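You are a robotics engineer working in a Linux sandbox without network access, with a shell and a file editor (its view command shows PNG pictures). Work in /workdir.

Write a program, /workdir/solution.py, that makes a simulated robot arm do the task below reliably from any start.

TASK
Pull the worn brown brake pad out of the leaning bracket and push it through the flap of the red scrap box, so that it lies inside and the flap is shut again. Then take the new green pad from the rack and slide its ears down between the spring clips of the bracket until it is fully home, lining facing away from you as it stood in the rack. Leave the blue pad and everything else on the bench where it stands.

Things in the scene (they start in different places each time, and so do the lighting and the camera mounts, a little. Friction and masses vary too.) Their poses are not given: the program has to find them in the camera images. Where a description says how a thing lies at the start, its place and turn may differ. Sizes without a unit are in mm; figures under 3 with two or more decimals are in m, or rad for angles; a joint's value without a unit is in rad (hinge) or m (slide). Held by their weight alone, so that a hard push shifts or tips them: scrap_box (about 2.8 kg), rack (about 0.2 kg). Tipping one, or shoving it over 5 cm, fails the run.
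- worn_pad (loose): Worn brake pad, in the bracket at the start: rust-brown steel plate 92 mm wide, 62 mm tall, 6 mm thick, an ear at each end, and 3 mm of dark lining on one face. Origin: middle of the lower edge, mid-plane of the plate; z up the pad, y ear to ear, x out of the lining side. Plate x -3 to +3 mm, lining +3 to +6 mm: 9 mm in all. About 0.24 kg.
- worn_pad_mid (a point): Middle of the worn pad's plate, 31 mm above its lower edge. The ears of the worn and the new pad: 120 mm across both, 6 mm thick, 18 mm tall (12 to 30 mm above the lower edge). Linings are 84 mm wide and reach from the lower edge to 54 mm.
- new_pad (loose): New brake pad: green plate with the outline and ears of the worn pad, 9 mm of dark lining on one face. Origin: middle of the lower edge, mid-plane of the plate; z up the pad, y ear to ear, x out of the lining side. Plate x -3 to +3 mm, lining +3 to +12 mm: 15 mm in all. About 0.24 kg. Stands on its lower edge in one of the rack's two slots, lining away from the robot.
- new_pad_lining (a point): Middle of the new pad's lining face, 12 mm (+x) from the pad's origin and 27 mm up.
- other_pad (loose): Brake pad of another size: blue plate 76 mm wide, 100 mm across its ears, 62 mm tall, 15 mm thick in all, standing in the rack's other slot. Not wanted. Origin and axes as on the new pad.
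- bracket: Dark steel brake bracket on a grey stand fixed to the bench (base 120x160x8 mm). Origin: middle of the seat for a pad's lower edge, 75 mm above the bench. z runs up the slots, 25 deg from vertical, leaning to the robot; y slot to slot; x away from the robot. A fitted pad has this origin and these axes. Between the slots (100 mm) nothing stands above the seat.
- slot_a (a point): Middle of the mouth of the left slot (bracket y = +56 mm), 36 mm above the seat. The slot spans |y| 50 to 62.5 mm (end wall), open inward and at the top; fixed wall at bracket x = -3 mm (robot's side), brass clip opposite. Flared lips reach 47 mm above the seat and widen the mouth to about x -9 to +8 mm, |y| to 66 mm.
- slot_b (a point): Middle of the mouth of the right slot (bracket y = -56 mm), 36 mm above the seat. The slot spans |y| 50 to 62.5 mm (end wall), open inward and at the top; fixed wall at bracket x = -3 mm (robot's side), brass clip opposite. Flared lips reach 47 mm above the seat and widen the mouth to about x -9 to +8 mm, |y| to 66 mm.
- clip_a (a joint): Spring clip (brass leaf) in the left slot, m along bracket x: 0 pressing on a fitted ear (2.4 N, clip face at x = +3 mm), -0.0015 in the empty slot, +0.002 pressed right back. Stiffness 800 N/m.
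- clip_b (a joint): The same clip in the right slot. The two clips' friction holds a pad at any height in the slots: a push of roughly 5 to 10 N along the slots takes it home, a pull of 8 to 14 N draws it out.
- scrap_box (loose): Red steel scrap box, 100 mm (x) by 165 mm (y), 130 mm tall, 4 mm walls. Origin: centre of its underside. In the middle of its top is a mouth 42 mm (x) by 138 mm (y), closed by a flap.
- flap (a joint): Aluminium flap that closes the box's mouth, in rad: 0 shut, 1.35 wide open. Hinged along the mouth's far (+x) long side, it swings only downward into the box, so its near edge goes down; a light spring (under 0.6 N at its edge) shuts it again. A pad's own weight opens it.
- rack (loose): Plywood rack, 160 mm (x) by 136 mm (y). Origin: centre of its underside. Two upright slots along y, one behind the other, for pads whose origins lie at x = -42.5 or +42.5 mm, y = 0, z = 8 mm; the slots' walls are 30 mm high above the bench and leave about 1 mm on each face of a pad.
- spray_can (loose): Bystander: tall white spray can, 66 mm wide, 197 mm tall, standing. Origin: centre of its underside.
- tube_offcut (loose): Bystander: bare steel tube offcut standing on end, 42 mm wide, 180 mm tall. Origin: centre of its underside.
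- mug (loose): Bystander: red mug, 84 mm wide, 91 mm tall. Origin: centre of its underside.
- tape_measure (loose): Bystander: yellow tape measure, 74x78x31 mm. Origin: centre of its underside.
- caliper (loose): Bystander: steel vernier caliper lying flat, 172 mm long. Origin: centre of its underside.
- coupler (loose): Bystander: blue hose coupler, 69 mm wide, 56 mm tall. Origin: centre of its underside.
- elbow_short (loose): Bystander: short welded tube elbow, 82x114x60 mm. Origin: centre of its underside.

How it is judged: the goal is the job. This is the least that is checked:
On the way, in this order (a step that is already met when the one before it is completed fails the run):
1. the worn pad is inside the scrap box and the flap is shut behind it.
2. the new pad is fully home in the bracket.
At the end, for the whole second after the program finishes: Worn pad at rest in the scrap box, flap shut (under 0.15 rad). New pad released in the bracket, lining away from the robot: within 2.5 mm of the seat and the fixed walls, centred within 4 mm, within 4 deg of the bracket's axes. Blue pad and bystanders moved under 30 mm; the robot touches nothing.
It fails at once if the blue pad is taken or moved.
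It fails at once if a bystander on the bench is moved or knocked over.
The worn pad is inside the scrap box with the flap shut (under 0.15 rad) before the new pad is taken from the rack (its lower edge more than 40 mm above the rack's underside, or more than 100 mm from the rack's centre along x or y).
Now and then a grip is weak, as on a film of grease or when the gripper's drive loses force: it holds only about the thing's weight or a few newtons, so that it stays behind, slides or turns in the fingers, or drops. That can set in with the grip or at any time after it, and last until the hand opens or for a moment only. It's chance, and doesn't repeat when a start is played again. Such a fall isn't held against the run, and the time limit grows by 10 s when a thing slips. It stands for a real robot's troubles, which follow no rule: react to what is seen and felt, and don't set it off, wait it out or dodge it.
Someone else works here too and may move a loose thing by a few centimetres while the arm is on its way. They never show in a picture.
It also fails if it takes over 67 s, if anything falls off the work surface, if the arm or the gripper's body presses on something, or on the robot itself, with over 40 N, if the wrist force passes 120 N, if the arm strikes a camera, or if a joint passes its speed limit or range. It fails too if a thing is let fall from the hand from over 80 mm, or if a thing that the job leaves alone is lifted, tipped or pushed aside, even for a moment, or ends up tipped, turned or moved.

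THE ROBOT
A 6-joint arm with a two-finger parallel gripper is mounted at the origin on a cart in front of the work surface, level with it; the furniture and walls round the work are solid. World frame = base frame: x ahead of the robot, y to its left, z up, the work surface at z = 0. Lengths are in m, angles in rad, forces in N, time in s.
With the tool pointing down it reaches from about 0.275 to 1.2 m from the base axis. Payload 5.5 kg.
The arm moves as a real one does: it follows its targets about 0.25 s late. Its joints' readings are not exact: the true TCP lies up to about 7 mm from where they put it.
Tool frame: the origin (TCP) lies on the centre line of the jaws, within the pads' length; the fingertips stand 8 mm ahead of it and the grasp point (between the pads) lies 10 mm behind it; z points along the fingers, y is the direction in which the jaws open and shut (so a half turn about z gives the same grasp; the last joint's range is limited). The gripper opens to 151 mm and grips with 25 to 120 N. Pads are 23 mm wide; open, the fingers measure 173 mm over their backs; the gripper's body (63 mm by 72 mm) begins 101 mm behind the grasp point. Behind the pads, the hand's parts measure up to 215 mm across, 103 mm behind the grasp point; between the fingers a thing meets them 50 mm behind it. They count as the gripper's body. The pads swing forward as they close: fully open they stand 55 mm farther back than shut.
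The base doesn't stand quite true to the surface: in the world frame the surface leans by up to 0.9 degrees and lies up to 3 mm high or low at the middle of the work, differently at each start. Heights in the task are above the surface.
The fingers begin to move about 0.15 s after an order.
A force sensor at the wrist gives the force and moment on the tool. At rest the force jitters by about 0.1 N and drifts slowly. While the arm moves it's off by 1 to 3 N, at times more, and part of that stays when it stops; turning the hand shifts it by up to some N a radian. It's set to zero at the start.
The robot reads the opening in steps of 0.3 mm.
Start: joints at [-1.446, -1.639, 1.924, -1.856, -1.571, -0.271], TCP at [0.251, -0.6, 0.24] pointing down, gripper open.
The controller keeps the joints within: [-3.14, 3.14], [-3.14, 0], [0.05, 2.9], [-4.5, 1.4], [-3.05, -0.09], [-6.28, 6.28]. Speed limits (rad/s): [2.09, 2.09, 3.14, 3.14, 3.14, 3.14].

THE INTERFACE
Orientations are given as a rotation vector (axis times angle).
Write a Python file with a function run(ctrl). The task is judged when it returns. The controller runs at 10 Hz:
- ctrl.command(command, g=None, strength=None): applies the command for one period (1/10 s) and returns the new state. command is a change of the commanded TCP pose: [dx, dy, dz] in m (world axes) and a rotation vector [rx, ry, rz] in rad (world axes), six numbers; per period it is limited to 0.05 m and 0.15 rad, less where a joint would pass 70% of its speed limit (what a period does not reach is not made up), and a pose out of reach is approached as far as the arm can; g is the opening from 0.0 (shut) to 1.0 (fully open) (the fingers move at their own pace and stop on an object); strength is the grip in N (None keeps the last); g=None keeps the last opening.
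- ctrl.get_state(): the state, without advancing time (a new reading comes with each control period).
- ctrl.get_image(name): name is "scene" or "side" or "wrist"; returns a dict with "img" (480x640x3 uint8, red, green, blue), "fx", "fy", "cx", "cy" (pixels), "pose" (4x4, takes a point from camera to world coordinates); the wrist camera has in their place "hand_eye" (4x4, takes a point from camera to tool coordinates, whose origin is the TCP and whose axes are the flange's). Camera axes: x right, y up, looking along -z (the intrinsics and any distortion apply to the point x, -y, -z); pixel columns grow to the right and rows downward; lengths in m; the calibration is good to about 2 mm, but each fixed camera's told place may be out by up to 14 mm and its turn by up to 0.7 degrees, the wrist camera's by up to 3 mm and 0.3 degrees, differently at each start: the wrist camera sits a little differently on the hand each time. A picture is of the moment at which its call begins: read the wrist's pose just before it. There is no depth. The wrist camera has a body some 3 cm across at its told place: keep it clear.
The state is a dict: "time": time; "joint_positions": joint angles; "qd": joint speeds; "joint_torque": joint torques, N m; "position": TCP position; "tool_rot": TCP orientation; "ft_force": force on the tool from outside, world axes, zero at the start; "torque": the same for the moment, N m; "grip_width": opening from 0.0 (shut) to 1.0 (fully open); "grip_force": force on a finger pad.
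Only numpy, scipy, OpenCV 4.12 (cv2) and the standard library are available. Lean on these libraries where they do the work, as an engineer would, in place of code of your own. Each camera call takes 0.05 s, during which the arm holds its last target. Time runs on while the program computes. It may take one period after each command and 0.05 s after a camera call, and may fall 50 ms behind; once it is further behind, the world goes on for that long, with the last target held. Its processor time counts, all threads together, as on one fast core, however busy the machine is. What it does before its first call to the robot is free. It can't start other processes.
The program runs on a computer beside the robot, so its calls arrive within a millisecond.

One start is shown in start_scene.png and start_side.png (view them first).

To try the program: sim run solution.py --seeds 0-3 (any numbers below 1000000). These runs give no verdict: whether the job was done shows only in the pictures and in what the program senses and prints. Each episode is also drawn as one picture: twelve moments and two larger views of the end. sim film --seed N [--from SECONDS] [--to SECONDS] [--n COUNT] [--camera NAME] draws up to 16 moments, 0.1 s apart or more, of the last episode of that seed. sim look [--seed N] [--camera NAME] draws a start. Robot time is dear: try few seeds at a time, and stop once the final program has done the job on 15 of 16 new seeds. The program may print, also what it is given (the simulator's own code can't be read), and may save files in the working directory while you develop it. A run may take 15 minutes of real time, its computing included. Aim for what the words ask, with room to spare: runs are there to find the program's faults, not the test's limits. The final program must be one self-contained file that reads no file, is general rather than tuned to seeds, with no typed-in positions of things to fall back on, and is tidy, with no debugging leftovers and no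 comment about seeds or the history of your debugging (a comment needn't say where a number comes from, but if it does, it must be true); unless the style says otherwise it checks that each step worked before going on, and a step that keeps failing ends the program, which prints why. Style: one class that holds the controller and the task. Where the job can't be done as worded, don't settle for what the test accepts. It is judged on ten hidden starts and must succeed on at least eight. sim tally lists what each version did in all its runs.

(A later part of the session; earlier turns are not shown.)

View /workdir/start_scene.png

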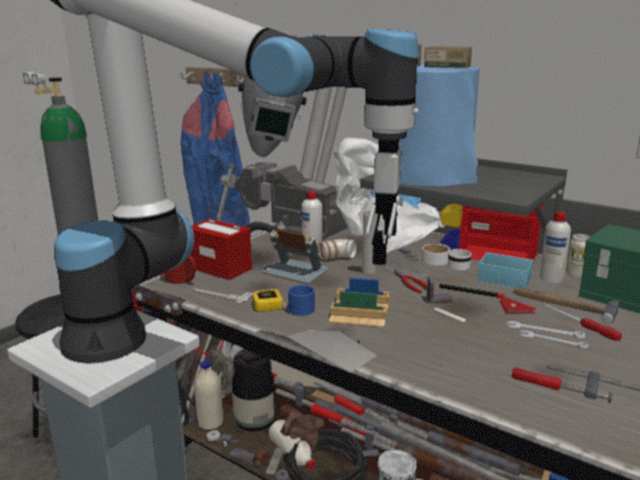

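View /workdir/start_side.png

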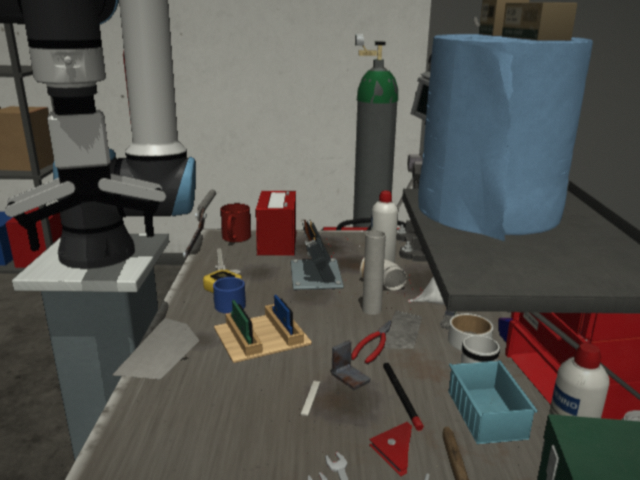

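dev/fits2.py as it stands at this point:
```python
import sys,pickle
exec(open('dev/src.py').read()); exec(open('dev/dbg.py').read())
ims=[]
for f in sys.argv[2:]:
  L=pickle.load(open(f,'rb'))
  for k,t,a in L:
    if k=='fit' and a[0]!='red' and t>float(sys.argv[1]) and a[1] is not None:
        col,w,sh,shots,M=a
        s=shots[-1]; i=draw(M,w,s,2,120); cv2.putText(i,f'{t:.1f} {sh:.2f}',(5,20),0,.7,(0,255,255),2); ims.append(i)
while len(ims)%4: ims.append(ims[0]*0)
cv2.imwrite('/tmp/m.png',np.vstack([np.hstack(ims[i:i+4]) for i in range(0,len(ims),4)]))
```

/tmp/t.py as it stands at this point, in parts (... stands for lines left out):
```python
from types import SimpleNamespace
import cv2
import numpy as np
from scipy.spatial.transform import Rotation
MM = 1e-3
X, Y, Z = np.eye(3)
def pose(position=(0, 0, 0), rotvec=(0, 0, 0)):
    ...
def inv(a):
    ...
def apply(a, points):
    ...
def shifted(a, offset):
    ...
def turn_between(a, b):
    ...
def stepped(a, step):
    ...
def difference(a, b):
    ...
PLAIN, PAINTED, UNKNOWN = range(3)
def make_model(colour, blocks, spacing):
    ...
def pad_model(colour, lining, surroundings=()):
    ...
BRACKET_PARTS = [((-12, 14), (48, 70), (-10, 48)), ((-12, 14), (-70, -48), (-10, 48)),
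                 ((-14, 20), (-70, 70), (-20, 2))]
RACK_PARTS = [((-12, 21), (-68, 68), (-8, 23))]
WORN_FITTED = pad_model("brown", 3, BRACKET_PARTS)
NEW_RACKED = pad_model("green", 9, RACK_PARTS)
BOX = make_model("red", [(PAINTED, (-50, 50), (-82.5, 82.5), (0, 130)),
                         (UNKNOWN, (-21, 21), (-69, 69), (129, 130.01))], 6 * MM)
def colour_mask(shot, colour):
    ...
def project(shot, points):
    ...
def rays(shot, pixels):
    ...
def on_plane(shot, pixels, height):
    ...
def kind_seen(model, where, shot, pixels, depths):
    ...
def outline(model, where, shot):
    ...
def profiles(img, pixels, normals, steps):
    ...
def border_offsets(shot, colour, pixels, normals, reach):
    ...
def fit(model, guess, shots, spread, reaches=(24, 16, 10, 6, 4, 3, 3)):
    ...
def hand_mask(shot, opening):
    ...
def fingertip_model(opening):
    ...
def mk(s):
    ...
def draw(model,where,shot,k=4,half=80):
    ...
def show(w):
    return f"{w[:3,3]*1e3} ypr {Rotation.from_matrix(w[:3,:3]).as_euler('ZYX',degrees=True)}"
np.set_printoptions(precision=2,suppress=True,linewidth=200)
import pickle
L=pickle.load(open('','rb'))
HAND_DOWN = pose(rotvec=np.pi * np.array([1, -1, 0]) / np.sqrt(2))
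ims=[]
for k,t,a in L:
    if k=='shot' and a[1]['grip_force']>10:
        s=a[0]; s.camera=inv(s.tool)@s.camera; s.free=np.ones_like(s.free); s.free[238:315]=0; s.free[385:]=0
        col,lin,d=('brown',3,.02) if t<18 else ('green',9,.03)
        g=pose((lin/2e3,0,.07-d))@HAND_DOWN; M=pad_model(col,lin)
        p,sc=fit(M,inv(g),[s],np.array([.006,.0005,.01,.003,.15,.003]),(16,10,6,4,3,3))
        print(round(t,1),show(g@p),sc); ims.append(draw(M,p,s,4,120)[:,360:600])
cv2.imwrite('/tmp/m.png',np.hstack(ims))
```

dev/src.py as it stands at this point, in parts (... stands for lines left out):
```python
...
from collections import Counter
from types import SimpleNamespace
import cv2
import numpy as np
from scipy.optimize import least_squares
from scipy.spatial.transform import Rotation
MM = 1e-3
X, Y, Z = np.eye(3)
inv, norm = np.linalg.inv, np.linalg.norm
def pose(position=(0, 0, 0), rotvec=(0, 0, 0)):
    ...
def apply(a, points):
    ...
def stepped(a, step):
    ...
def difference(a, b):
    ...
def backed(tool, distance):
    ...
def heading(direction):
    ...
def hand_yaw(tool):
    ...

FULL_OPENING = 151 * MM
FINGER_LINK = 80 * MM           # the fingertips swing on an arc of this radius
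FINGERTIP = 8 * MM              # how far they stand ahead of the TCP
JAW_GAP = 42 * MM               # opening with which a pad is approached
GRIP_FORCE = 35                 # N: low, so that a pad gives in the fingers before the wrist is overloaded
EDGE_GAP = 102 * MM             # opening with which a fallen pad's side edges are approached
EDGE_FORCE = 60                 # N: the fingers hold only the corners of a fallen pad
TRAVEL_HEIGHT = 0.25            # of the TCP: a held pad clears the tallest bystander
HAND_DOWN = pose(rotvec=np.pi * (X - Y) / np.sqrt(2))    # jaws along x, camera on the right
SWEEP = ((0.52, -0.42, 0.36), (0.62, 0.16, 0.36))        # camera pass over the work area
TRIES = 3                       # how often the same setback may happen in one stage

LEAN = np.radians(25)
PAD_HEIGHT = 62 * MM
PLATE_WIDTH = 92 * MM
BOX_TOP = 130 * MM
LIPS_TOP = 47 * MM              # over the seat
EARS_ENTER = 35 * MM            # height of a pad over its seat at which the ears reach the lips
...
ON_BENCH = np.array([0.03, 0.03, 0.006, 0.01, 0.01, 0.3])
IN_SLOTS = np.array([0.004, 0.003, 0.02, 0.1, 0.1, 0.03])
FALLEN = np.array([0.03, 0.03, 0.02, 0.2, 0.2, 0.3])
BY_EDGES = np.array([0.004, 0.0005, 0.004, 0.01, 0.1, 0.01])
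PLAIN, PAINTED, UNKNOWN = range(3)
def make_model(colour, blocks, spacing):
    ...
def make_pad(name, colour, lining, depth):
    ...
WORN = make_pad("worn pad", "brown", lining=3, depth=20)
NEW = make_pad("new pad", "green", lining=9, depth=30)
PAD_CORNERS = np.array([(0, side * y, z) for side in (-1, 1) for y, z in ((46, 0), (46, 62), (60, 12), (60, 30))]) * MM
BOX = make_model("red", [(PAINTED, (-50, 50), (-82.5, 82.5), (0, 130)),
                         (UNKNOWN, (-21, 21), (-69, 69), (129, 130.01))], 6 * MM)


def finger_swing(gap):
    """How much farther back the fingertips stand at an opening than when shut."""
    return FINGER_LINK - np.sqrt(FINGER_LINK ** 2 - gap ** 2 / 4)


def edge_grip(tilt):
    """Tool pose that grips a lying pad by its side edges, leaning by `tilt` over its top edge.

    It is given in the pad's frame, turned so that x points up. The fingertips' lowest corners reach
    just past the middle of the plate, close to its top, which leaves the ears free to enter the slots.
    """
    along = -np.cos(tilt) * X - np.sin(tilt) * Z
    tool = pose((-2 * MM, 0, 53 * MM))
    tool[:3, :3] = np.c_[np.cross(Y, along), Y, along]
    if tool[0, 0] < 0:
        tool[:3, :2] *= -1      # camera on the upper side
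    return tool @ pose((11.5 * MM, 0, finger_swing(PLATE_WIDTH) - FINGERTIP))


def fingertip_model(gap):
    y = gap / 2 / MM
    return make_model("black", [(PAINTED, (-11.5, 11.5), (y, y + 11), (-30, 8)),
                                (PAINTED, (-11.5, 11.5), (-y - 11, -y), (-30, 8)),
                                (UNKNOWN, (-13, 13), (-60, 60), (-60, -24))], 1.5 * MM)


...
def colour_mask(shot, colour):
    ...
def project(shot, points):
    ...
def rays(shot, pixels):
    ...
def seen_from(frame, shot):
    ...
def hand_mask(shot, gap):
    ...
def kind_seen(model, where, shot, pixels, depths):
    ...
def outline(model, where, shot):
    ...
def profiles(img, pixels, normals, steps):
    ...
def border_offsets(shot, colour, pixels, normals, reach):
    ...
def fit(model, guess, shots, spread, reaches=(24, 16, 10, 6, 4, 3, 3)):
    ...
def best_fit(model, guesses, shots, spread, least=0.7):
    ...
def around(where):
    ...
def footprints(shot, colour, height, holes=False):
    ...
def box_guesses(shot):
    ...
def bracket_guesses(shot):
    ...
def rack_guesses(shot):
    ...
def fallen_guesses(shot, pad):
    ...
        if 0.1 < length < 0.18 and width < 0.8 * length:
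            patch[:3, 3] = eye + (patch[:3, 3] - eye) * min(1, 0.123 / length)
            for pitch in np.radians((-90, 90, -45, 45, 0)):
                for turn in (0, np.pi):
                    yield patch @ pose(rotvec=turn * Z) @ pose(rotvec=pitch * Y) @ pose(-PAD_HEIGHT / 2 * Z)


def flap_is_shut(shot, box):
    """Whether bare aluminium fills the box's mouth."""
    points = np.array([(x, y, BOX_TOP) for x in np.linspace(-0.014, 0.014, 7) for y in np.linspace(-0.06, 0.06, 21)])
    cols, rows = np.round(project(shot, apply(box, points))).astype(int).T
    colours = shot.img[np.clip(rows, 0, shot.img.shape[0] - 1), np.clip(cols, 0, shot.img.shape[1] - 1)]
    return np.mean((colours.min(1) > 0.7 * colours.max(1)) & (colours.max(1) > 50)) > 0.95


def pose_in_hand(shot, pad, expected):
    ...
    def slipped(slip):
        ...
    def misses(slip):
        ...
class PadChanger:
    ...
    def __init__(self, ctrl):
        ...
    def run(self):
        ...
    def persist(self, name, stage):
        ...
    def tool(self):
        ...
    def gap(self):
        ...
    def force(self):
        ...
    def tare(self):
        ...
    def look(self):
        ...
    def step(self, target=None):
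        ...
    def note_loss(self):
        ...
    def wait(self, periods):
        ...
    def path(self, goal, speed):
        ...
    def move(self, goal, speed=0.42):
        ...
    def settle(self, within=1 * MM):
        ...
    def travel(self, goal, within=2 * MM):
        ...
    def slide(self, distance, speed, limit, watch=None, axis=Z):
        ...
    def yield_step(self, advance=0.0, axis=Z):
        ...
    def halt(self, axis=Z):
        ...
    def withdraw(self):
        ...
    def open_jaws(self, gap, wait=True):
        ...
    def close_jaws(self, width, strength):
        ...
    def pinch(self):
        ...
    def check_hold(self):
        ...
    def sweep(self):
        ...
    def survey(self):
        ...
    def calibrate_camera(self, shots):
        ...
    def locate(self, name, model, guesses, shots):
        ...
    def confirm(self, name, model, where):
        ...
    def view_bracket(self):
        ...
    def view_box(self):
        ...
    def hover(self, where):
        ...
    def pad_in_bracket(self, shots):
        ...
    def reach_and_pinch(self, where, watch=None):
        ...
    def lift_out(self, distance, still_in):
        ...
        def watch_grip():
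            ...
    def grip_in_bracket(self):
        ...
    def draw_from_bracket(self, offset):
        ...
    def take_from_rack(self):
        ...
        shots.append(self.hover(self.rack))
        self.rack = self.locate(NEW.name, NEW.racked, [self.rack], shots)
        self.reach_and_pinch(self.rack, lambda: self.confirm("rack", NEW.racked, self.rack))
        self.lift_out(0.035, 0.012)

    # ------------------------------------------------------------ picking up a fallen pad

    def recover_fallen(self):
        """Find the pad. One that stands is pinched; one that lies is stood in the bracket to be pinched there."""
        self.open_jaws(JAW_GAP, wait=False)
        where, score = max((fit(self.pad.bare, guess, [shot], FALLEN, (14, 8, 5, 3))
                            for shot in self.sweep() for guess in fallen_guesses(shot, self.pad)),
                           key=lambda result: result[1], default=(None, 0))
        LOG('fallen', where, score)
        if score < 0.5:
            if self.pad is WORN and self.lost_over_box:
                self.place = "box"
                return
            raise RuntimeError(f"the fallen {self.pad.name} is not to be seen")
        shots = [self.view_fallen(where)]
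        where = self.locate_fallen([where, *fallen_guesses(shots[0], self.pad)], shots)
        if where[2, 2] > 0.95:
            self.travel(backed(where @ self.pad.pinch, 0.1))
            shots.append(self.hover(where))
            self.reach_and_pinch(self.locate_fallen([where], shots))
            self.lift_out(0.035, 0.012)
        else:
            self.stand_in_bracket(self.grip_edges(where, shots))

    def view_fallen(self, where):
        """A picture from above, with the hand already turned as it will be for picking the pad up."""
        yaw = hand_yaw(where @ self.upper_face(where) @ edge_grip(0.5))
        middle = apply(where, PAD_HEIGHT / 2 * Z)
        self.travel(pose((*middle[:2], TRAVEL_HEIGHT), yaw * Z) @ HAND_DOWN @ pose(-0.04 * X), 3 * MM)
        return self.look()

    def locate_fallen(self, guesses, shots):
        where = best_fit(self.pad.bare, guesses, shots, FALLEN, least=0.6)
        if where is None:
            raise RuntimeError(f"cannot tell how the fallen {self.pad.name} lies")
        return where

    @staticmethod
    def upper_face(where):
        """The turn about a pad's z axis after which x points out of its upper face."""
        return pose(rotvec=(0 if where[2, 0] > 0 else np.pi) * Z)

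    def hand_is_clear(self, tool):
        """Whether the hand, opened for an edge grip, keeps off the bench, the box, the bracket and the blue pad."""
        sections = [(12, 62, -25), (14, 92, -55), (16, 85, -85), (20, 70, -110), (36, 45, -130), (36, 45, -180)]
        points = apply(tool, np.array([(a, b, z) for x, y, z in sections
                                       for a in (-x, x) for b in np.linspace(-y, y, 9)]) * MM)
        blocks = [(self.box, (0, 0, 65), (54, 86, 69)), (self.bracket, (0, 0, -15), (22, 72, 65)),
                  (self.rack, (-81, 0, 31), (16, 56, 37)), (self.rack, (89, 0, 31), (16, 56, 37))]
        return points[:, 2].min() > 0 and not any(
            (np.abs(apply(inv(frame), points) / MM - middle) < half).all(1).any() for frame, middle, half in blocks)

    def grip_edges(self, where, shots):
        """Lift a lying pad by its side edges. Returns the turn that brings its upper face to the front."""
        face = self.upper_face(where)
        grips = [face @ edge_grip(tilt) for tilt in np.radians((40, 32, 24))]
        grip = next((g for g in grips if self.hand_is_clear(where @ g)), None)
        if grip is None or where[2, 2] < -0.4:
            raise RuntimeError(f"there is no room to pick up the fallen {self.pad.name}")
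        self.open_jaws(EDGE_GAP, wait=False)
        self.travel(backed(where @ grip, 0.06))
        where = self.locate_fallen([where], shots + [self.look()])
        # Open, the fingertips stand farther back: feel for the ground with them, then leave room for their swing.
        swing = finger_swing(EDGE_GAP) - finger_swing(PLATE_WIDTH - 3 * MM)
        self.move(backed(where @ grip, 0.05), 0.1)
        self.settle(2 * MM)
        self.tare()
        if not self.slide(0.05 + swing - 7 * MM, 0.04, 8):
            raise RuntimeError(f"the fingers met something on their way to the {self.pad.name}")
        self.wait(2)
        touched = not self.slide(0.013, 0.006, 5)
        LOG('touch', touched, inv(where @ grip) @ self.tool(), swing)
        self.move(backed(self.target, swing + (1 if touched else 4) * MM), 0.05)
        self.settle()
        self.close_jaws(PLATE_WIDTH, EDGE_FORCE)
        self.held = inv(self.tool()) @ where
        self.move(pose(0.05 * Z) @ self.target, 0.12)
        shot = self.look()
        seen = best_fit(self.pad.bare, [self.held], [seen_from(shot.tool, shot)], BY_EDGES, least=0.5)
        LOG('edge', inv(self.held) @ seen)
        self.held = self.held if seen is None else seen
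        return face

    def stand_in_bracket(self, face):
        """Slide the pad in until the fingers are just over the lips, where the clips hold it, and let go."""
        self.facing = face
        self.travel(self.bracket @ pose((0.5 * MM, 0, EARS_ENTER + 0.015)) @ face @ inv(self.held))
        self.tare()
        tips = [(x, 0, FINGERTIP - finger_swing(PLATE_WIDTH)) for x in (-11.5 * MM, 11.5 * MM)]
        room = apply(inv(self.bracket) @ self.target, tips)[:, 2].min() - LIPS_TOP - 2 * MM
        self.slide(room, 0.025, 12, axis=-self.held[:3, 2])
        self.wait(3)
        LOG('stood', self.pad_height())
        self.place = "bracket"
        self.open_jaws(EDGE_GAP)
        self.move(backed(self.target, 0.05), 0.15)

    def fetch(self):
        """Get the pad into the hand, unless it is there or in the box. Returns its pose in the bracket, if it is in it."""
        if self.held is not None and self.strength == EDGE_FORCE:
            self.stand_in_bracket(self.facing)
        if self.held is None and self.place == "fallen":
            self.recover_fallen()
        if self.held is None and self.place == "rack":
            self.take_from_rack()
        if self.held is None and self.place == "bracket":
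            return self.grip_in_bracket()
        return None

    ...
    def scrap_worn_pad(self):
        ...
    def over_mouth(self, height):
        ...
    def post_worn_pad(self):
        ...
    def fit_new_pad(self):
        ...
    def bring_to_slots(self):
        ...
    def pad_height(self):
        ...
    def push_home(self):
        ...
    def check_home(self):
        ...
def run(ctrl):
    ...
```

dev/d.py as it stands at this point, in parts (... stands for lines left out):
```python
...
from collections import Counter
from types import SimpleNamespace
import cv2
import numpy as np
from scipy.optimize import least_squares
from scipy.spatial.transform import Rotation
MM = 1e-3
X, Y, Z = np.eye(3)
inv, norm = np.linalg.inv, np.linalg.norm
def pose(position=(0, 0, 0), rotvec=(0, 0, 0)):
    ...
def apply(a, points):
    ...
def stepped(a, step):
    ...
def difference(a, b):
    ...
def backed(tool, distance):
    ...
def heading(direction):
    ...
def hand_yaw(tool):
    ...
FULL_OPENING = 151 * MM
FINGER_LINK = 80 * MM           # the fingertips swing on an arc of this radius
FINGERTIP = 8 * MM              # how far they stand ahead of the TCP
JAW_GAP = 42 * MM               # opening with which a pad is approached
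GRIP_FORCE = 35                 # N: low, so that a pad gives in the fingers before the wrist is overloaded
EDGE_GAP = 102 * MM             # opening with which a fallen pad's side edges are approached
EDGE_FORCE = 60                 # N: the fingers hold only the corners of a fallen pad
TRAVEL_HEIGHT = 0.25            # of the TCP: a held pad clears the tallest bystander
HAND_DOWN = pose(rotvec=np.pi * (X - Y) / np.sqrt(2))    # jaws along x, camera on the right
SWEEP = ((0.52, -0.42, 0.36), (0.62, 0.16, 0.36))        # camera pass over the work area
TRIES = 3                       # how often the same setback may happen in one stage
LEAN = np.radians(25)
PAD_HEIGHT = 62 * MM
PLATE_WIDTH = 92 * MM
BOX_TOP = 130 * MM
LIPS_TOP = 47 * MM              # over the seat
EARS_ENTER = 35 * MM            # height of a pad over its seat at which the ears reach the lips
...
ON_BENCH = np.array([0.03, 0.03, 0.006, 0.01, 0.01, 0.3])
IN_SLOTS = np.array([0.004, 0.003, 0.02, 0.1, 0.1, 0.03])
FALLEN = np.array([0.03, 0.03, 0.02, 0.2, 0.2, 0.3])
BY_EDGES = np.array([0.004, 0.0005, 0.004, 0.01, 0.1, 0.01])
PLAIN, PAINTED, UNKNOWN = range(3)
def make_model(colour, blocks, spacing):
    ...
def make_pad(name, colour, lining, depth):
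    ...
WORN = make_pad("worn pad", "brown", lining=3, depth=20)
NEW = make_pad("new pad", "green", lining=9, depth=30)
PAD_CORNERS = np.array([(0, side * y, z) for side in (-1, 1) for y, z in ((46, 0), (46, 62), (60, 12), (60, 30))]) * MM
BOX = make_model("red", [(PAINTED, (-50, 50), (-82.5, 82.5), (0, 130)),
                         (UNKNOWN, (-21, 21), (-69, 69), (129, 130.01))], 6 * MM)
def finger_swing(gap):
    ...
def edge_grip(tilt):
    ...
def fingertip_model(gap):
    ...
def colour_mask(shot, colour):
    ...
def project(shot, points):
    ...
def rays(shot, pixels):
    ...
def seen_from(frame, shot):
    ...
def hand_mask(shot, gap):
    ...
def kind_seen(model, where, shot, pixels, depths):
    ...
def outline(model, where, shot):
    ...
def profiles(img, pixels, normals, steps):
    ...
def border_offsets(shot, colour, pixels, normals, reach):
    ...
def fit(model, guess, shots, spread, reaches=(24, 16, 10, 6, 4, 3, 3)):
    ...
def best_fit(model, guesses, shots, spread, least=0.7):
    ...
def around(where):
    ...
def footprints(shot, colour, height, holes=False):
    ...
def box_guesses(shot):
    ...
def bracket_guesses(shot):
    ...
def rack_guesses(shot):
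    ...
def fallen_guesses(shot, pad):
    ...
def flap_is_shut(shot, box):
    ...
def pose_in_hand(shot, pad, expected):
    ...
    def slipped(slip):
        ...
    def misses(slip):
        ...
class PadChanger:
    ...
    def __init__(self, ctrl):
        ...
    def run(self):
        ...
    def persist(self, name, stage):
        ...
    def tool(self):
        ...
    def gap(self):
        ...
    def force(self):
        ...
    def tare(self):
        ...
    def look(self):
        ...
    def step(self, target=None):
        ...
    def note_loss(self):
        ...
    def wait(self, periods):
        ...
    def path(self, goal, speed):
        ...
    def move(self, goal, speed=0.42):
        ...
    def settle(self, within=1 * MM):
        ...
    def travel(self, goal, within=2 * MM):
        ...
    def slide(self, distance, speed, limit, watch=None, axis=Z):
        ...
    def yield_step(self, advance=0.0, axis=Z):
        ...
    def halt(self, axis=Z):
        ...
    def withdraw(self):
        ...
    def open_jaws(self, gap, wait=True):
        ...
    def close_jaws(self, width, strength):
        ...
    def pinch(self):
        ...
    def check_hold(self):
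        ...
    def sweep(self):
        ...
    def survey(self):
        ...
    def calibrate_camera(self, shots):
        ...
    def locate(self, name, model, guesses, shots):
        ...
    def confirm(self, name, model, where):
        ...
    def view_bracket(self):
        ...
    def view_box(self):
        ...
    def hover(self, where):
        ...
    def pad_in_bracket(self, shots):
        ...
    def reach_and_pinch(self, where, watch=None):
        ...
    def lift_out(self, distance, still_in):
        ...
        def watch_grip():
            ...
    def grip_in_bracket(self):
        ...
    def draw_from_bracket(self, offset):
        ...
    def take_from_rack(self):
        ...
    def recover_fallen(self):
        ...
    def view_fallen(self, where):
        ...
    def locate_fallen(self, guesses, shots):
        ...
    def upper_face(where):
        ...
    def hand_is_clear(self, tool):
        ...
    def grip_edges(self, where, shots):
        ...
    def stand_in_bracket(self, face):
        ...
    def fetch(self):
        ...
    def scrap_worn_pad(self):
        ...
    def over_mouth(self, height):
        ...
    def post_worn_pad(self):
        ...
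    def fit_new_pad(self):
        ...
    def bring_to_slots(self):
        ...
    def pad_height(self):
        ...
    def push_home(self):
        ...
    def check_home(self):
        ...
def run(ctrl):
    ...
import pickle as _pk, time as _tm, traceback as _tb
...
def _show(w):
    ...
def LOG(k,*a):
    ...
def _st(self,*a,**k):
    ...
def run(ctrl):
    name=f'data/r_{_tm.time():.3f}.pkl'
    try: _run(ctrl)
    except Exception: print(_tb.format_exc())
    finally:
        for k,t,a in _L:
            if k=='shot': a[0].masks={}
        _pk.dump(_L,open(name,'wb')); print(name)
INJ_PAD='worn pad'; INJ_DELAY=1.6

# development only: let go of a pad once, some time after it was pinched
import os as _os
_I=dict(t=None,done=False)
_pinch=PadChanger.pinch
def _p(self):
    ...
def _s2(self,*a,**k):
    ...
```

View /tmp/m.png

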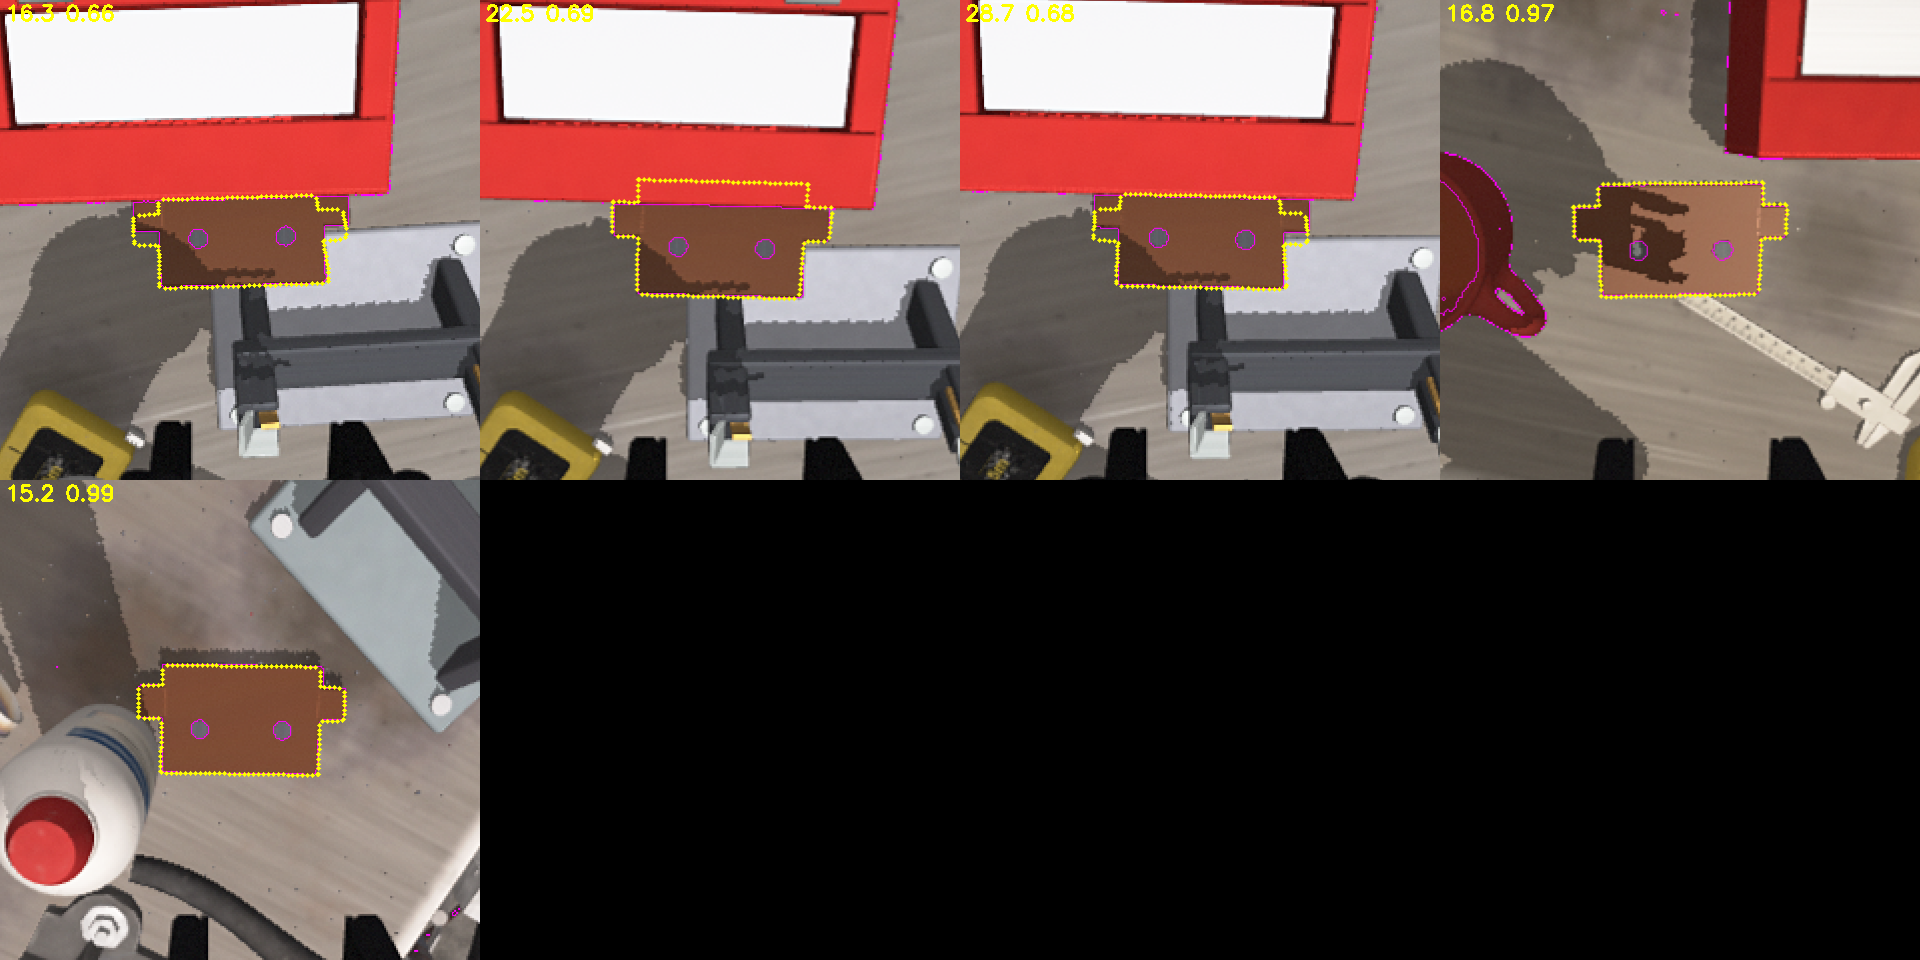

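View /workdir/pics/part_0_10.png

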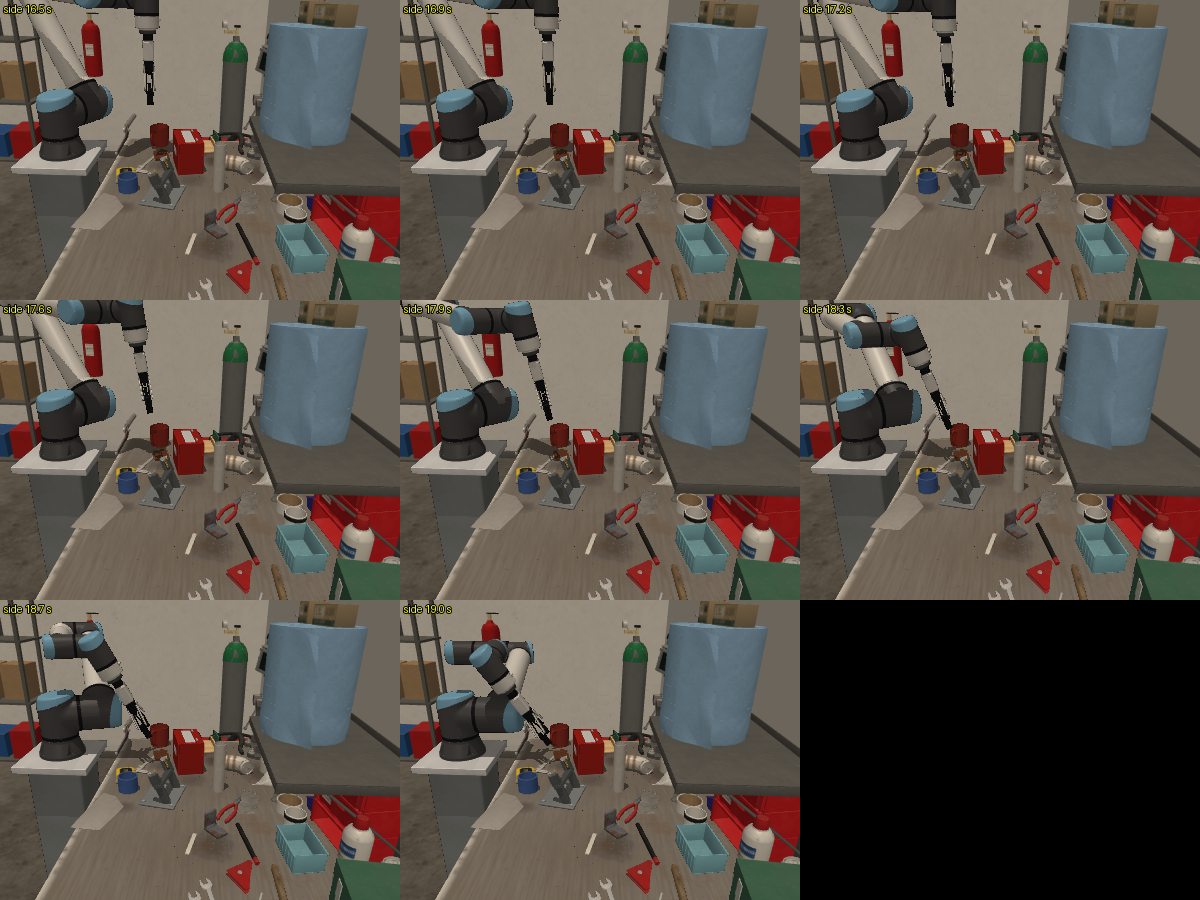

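```bash
cd /workdir; cat > /tmp/t.py <<'E'
import sys,pickle,glob
exec(open('dev/src.py').read())
ims=[]
fs=sorted(glob.glob('data/r_17992192*')+glob.glob('data/r_17992193*')+glob.glob('data/r_17992194*'))
for f in fs:
    L=pickle.load(open(f,'rb')); sh=[a[0] for k,t,a in L if k=='shot']
    s=sh[3]
    r,g,b=cv2.split(np.log(cv2.GaussianBlur(s.img.astype(np.float32),(5,5),1.2)+1))
    a,c=r-g,g-b
    reg=(slice(0,240,4),slice(200,460,4))
    a0,c0=np.median([np.log((x.img[reg].astype(float)+1))@np.array([[1,0],[-1,1],[0,-1]]) for x in sh[:7]],axis=(0,1,2))
    m=(a>a0-0.025)&(a<a0+0.07)&(np.abs(c-c0)<0.05)
    m=cv2.erode(m.astype(np.uint8),np.ones((5,5)))>0
    print(a0,c0)
    i=s.img[...,::-1].copy(); i[m,1]=220; ims.append(i[:360])
cv2.imwrite('/tmp/m.png',np.vstack([np.hstack(ims[i:i+3]) for i in range(0,9,3)]))
E
python3 /tmp/t.py
```

View /tmp/m.png

```text
0.09129142020940684 0.06644509940815269
0.058840500022933284 0.056239718322875554
0.09166718852582356 0.1117039895800005
0.07723134793598962 0.07249550203815325
0.06453852113757108 0.06108769197983843
0.09309042306601256 0.08269171584511348
0.07955263170195437 0.07579383936953388
0.07864312731911305 0.07522342123758818
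0.10676797542570604 0.13146313956046374
0.09193749532568507 0.10303222589823502
```

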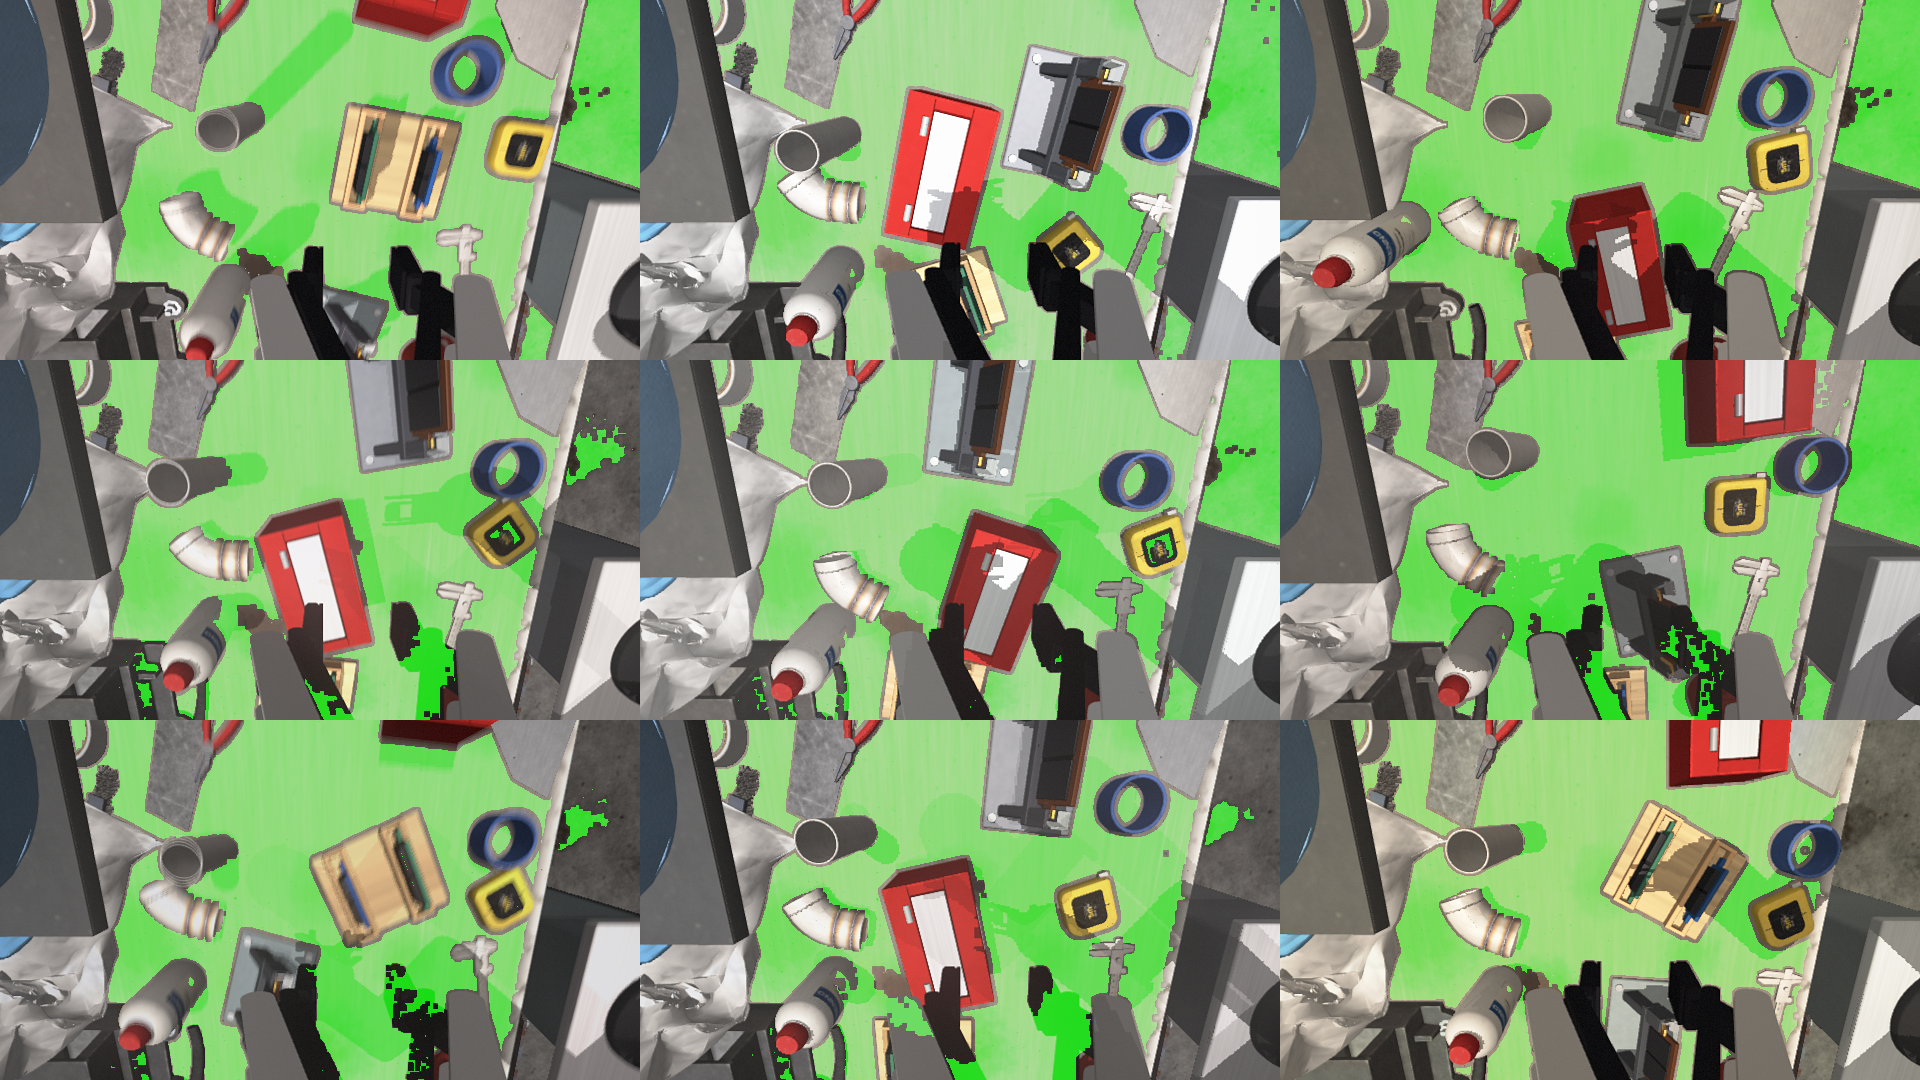

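```bash
cd /workdir; python3 - <<'E'
s=open('dev/src.py').read()
def rep(a,b):
    global s
    assert s.count(a)==1,a
    s=s.replace(a,b)
def cut(a,b,new):
    global s
    i=s.index(a); j=s.index(b,i); s=s[:i]+new+s[j:]
cut('def edge_grip(','def fingertip_model','''def edge_grip(tilt, depth):
    """Tool pose that grips a lying pad by its side edges, leaning by `tilt` over its top edge.

    It is given in the pad's frame, turned so that x points up. The fingertips' lowest corners lie
    `depth` under the middle of the plate and near its top, which leaves the ears free to enter the slots.
    """
    tool = pose((-depth, 0, (57 - 5 * tilt) * MM))
    tool[:3, :3] = np.c_[np.sin(tilt) * X - np.cos(tilt) * Z, -Y, -np.cos(tilt) * X - np.sin(tilt) * Z]
    return tool @ pose((11.5 * MM, 0, finger_swing(PLATE_WIDTH) - FINGERTIP))


''')
rep("EDGE_FORCE = 60 ","EDGE_TILT = np.radians(42)      # of the hand against a pad that it stands in the bracket by its edges\nEDGE_FORCE = 60 ")
rep('''def flap_is_shut''','''def seen_to_be_free(points, shots, colour):
    """Which points are in the open: some picture shows bare bench, or the given paint, behind them."""
    tints = [-np.diff(np.log1p(cv2.GaussianBlur(shot.img, (5, 5), 1.2).astype(np.float32)), axis=2) for shot in shots]
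    bench = np.median([tint[:240:4, 200:460:4] for tint in tints], axis=(0, 1, 2))
    free = points[:, 2] > TALLEST
    for shot, tint in zip(shots, tints):
        bare = cv2.inRange(tint - bench, (-0.025, -0.05), (0.07, 0.05)) | colour_mask(shot, colour)
        bare = cv2.erode(bare & shot.free, np.ones((3, 3)))
        free |= cv2.remap(bare, project(shot, points)[None].astype(np.float32), None, cv2.INTER_NEAREST)[0] > 0
    return free


def flap_is_shut''')
rep("TRAVEL_HEIGHT = 0.25            # of the TCP: a held pad clears the tallest bystander","TALLEST = 0.2                   # nothing on the bench stands higher\nTRAVEL_HEIGHT = TALLEST + 0.05  # of the TCP, so that a held pad passes over everything")
rep('''def fingertip_model(gap):''','''# Points on the hand, opened for an edge grip, from its sections (half sizes along x and y, at z; in mm).
OPEN_HAND = np.array([(a, b, z) for x, y, z in ((11, 62, -35), (13, 89, -55), (15, 82, -85), (20, 68, -110),
                                                (36, 42, -130), (36, 42, -165), (36, 42, -200))
                      for a in (-x, x) for b in np.linspace(-y, y, 9) if z < -100 or abs(b) > 45]) * MM


def fingertip_model(gap):''')
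cut('    def recover_fallen(','    def stand_in_bracket','''    def recover_fallen(self):
        """Find the pad. One that stands is pinched; one that lies is stood in the bracket to be pinched there."""
        self.open_jaws(JAW_GAP, wait=False)
        overview = self.sweep()
        where, score, shot = max(((*fit(self.pad.bare, guess, [shot], FALLEN, (14, 8, 5, 3)), shot)
                                  for shot in overview for guess in fallen_guesses(shot, self.pad)),
                                 key=lambda result: result[1], default=(None, 0, None))
        LOG('fallen', where, score)
        if score < 0.5:
            if self.pad is WORN and self.lost_over_box:
                self.place = "box"
                return
            raise RuntimeError(f"the fallen {self.pad.name} is not to be seen")
        middle = apply(where, PAD_HEIGHT / 2 * Z)
        self.travel(pose((middle[0] + 0.04, middle[1] + 0.04, TRAVEL_HEIGHT)) @ HAND_DOWN, 3 * MM)
        shots = [self.look(), shot]
        where = self.locate_fallen([where, *fallen_guesses(shots[0], self.pad)], shots)
        if where[2, 2] > 0.95:
            self.travel(backed(where @ self.pad.pinch, 0.1))
            self.reach_and_pinch(self.locate_fallen([where], [shots[0], self.hover(where)]))
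            self.lift_out(0.035, 0.012)
        else:
            self.pick_by_edges(where, shots[:1], overview)

    def locate_fallen(self, guesses, shots):
        where = best_fit(self.pad.bare, guesses, shots, FALLEN, least=0.5)
        if where is None:
            raise RuntimeError(f"cannot tell how the fallen {self.pad.name} lies")
        return where

    def pick_by_edges(self, where, shots, overview):
        """Lift a lying pad with the hand upright, as there is little room on the bench for a leaning one."""
        lining_up = where[2, 0] > 0
        self.facing = pose(rotvec=(0 if lining_up else np.pi) * Z)
        depth = (6 * MM if lining_up else self.pad.thickness) - 4 * MM
        tilt = np.clip(np.arcsin(where[2, 2]), 0, EDGE_TILT)
        grip = self.facing @ edge_grip(tilt, depth)
        free = seen_to_be_free(apply(where @ grip, OPEN_HAND), shots + overview, self.pad.colour)
        LOG('free', free.mean(), OPEN_HAND[~free].tolist())
        if (where @ grip)[2, 2] > -0.87 or not free.all():
            raise RuntimeError(f"there is no room to pick up the fallen {self.pad.name}")
        self.open_jaws(EDGE_GAP, wait=False)
        self.travel(backed(where @ grip, 0.07))
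        where = self.locate_fallen([where], shots + [self.look()])
        self.move(backed(where @ grip, 0.02), 0.12)
        self.settle(2 * MM)
        self.tare()
        # Open, the fingertips stand farther back: feel for the ground with them, then leave room for their swing.
        touched = not self.slide(0.02 + EDGE_SWING - 6 * MM, 0.04, 6) or not self.slide(0.012, 0.007, 5)
        LOG('touch', touched, inv(where @ grip) @ self.tool(), EDGE_SWING)
        self.move(backed(self.target, EDGE_SWING + (1 if touched else 4) * MM), 0.05)
        self.grip_edges(inv(grip))
        if tilt < EDGE_TILT - 0.2:
            self.regrip_on_box(inv(grip) @ self.facing @ edge_grip(EDGE_TILT, depth), depth)
        self.stand_in_bracket()

    def grip_edges(self, expected):
        """Close on the pad's side edges, lift it a little, and see how it sits in the hand."""
        self.settle()
        self.close_jaws(PLATE_WIDTH, EDGE_FORCE)
        self.held = expected
        self.move(pose(0.04 * Z) @ self.target, 0.15)
        shot = self.look()
        seen = best_fit(self.pad.bare, [expected], [seen_from(shot.tool, shot)], BY_EDGES, least=0.5)
        LOG('edge', inv(self.held) @ seen)
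        self.held = expected if seen is None else seen

    def regrip_on_box(self, change, depth):
        """Lay the pad across the top of the box, where there is room, and change to the leaning grip."""
        lying = self.box @ pose((0, -PAD_HEIGHT / 2, BOX_TOP + depth + 1 * MM))
        lying[:3, :3] = lying[:3, :3] @ np.c_[Z, X, Y]
        self.travel(pose(0.012 * Z) @ lying @ self.facing @ inv(self.held))
        self.tare()
        down = -Z @ self.target[:3, :3]
        if self.slide(0.006, 0.03, 4, axis=down) and self.slide(0.014, 0.008, 4, axis=down):
            raise RuntimeError("the top of the box was not felt")
        LOG('laid', inv(lying @ self.facing) @ self.tool() @ self.held)
        expected = inv(change) @ self.held
        self.place = "fallen"
        self.open_jaws(EDGE_GAP)
        self.move(self.target @ change)
        self.grip_edges(expected)

''')
rep('''    def stand_in_bracket(self, face):''','''    def stand_in_bracket(self):''')
rep('''        self.facing = face
''','')
rep("EARS_ENTER + 0.015)) @ face @","EARS_ENTER + 0.012)) @ self.facing @")
rep("self.stand_in_bracket(self.facing)","self.stand_in_bracket()")
rep('''def edge_grip(''','''EDGE_SWING = finger_swing(EDGE_GAP) - finger_swing(PLATE_WIDTH - 3 * MM)


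def edge_grip(''')
open('dev/src.py','w').write(s)
E
(cat dev/src.py dev/wrap.py; echo "INJ_PAD='worn pad'; INJ_DELAY=1.6"; cat dev/inj.py) > dev/d.py; sim run dev/d.py --seeds 10-13 | grep -v -e survey | cut -c1-250
```

```text
seed 10: ran (28.62 s, 1.67 s of it while the program computed)
  peaks (forces smoothed over 0.04 s; joint_speed as a share of its limit): {'wrist_N': 13.13, 'joint_speed': 0.44}
  printed:
    3.3 cal [2.66 1.82 0.  ] 0.888
    5.6 fit brown [ 478.57 -345.82   77.78] ypr [-12.14 -24.96   0.01] 0.99
    7.0 fit brown [ 478.56 -346.02   79.57] ypr [-11.94 -24.73  -0.07] 0.962
    injected drop 10.6333 [ 0.49 -0.19  0.25]
    10.9 s, trying to scrap the worn pad: the worn pad slipped out of the fingers.
    13.9 fallen [453.24  16.02   3.42] ypr [-147.06   89.25   12.18] 0.961
    16.3 fit brown [456.53  12.68  14.38] ypr [-151.42   89.17    8.07] 0.981
    16.3 free 0.927 [[-0.013000000000000001, -0.089, -0.055], [-0.013000000000000001, -0.06675, -0.055], [0.013000000000000001, -0.089, -0.055], [0.013000000000000001, -0.06675, -0.055], [0.015, -0.082, -0.085], [0.02, -0.068, -0.11], [0.036000000000
    16.3 s, trying to scrap the worn pad: there is no room to pick up the fallen worn pad.
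    19.4 fallen [453.14  16.14   3.24] ypr [-160.65   89.32   -1.37] 0.97
    21.8 fit brown [456.47  12.7   14.43] ypr [-152.36   89.43    7.15] 0.933
    21.8 free 0.948 [[-0.013000000000000001, -0.089, -0.055], [-0.013000000000000001, -0.06675, -0.055], [0.013000000000000001, -0.089, -0.055], [0.013000000000000001, -0.06675, -0.055], [0.015, -0.082, -0.085]]
    21.8 s, trying to scrap the worn pad: there is no room to pick up the fallen worn pad.
    24.9 fallen [453.26  16.01   3.46] ypr [-150.77   89.22    8.5 ] 0.961
    27.2 fit brown [456.51  12.68  14.3 ] ypr [-153.96   89.08    5.55] 0.958
    27.2 free 0.948 [[-0.013000000000000001, -0.089, -0.055], [-0.013000000000000001, -0.06675, -0.055], [0.013000000000000001, -0.089, -0.055], [0.013000000000000001, -0.06675, -0.055], [0.015, -0.082, -0.085]]
    27.2 s, trying to scrap the worn pad: there is no room to pick up the fallen worn pad.
    Giving up: could not scrap the worn pad: there is no room to pick up the fallen worn pad, 3 times.
    data/r_1799220062.261.pkl
seed 11: ran (27.39 s, 2.14 s of it while the program computed)
  peaks (forces smoothed over 0.04 s; joint_speed as a share of its limit): {'wrist_N': 13.12, 'joint_speed': 0.39}
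  printed:
    3.3 cal [ 3.45 -1.52  0.  ] 0.961
    4.8 fit brown [550.28  75.24  71.98] ypr [-16.42 -24.98   0.06] 1.0
    6.1 fit brown [550.36  74.78  75.56] ypr [-16.02 -24.71  -0.13] 1.0
    injected drop 9.7583 [ 0.51 -0.    0.25]
    10.1 s, trying to scrap the worn pad: the worn pad slipped out of the fingers.
    13.2 fallen [649.81 -14.54   4.4 ] ypr [-61.05  88.1  -59.78] 1.0
    15.0 fit brown [649.92 -16.47   3.63] ypr [-21.48  86.14 -20.58] 0.94
    15.0 free 0.823 [[-0.011, -0.0465, -0.035], [-0.02, -0.017, -0.11], [-0.02, 0.0, -0.11], [-0.036000000000000004, -0.0315, -0.13], [-0.036000000000000004, -0.021, -0.13], [-0.036000000000000004, -0.0105, -0.13], [-0.036000000000000004, 0.0, -0.13]
    15.0 s, trying to scrap the worn pad: there is no room to pick up the fallen worn pad.
    18.0 fallen [650.21 -16.16   7.87] ypr [-3.51 66.25 -2.87] 1.0
    20.5 fit brown [649.44 -15.98  -1.52] ypr [14.4  80.97 15.67] 0.957
    20.5 free 0.833 [[-0.02, -0.017, -0.11], [-0.02, 0.0, -0.11], [-0.036000000000000004, -0.0315, -0.13], [-0.036000000000000004, -0.021, -0.13], [-0.036000000000000004, -0.0105, -0.13], [-0.036000000000000004, 0.0, -0.13], [-0.036000000000000004, 0
    20.5 s, trying to scrap the worn pad: there is no room to pick up the fallen worn pad.
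    23.5 fallen [650.2  -16.05   8.62] ypr [-2.64 66.04 -1.88] 1.0
    26.0 fit brown [649.45 -15.94  -1.71] ypr [15.87 80.74 17.24] 0.95
    26.0 free 0.823 [[-0.02, -0.017, -0.11], [-0.02, 0.0, -0.11], [-0.036000000000000004, -0.0315, -0.13], [-0.036000000000000004, -0.021, -0.13], [-0.036000000000000004, -0.0105, -0.13], [-0.036000000000000004, 0.0, -0.13], [-0.036000000000000004, 0
    26.0 s, trying to scrap the worn pad: there is no room to pick up the fallen worn pad.
    Giving up: could not scrap the worn pad: there is no room to pick up the fallen worn pad, 3 times.
    data/r_1799220062.267.pkl
seed 12: stopped at 13.88 s: the force at the wrist passed 120 N (13.88 s, 0.32 s of it while the program computed)
  peaks (forces smoothed over 0.04 s; joint_speed as a share of its limit): {'wrist_N': 134.65, 'joint_speed': 0.38}
  printed:
    3.3 cal [0.08 0.06 0.  ] 0.885
    5.6 fit brown [ 443.54 -282.21   79.08] ypr [-11.27 -25.01  -0.02] 1.0
    7.0 fit brown [ 443.61 -282.07   78.22] ypr [-10.94 -25.22  -0.2 ] 0.969
    9.4 s, trying to scrap the worn pad: the grip on the worn pad went weak.
    injected drop 10.6667 [ 0.4  -0.27  0.21]
    11.7 fit brown [ 0.24 -0.49  1.07] ypr [-0.12  0.41 -0.13] 1.0
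    13.1 fit brown [ 0.46 -0.46  0.27] ypr [-0.13 -0.29 -0.21] 1.0
    data/r_1799220062.258.pkl
seed 13: ran (37.92 s, 1.52 s of it while the program computed)
  peaks (forces smoothed over 0.04 s; joint_speed as a share of its limit): {'wrist_N': 40.26, 'joint_speed': 0.46}; upsets: ['scrap_box was moved 32 mm at 6.2 s']
  printed:
    3.3 cal [ 0.66 -2.02  0.  ] 0.999
    5.6 fit brown [ 561.4  -362.55   78.19] ypr [ -8.34 -24.91  -0.13] 0.99
    6.9 fit brown [ 561.31 -362.73   79.34] ypr [ -8.15 -24.66  -0.26] 0.963
    injected drop 10.5167 [ 0.55 -0.17  0.25]
    10.8 s, trying to scrap the worn pad: the worn pad slipped out of the fingers.
    13.9 fallen [ 737.48 -203.89   -5.31] ypr [ 30.44 -80.28 -73.64] 0.841
    16.1 fit brown [ 737.57 -206.07    5.23] ypr [  61.78  -89.67 -107.08] 0.869
    16.1 free 0.875 [[-0.011, -0.062, -0.035], [-0.011, -0.0465, -0.035], [0.011, -0.0465, -0.035], [-0.013000000000000001, -0.089, -0.055], [-0.013000000000000001, -0.06675, -0.055], [0.013000000000000001, -0.089, -0.055], [0.013000000000000001, -0.
    16.1 s, trying to scrap the worn pad: there is no room to pick up the fallen worn pad.
    19.9 fallen [ 735.32 -203.71   -3.08] ypr [ 14.58 -78.29 -55.18] 0.476
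    21.8 fit red [ 522.32 -167.26    5.16] ypr [-17.1    0.1   -0.02] 1.0
    23.1 fit green [674.53  64.24  10.66] ypr [-10.84   0.01  -0.03] 1.0
    24.9 fit green [674.28  64.5   11.75] ypr [-10.68   0.07  -0.02] 0.971
    29.9 hold [-0.1  -0.41]
    33.8 seat False -0.001
    36.5 fit green [-0.52 -0.17  0.4 ] ypr [ 0.03  0.53 -0.05] 0.968
    Done: the worn pad is in the scrap box and the new pad is home.
    data/r_1799220062.265.pkl
seed 10 drawn, picture: /workdir/pics/film_42_10.png
seed 11 drawn, picture: /workdir/pics/film_42_11.png
seed 12 drawn, picture: /workdir/pics/film_42_12.png
seed 13 drawn, picture: /workdir/pics/film_42_13.png
4 run
```

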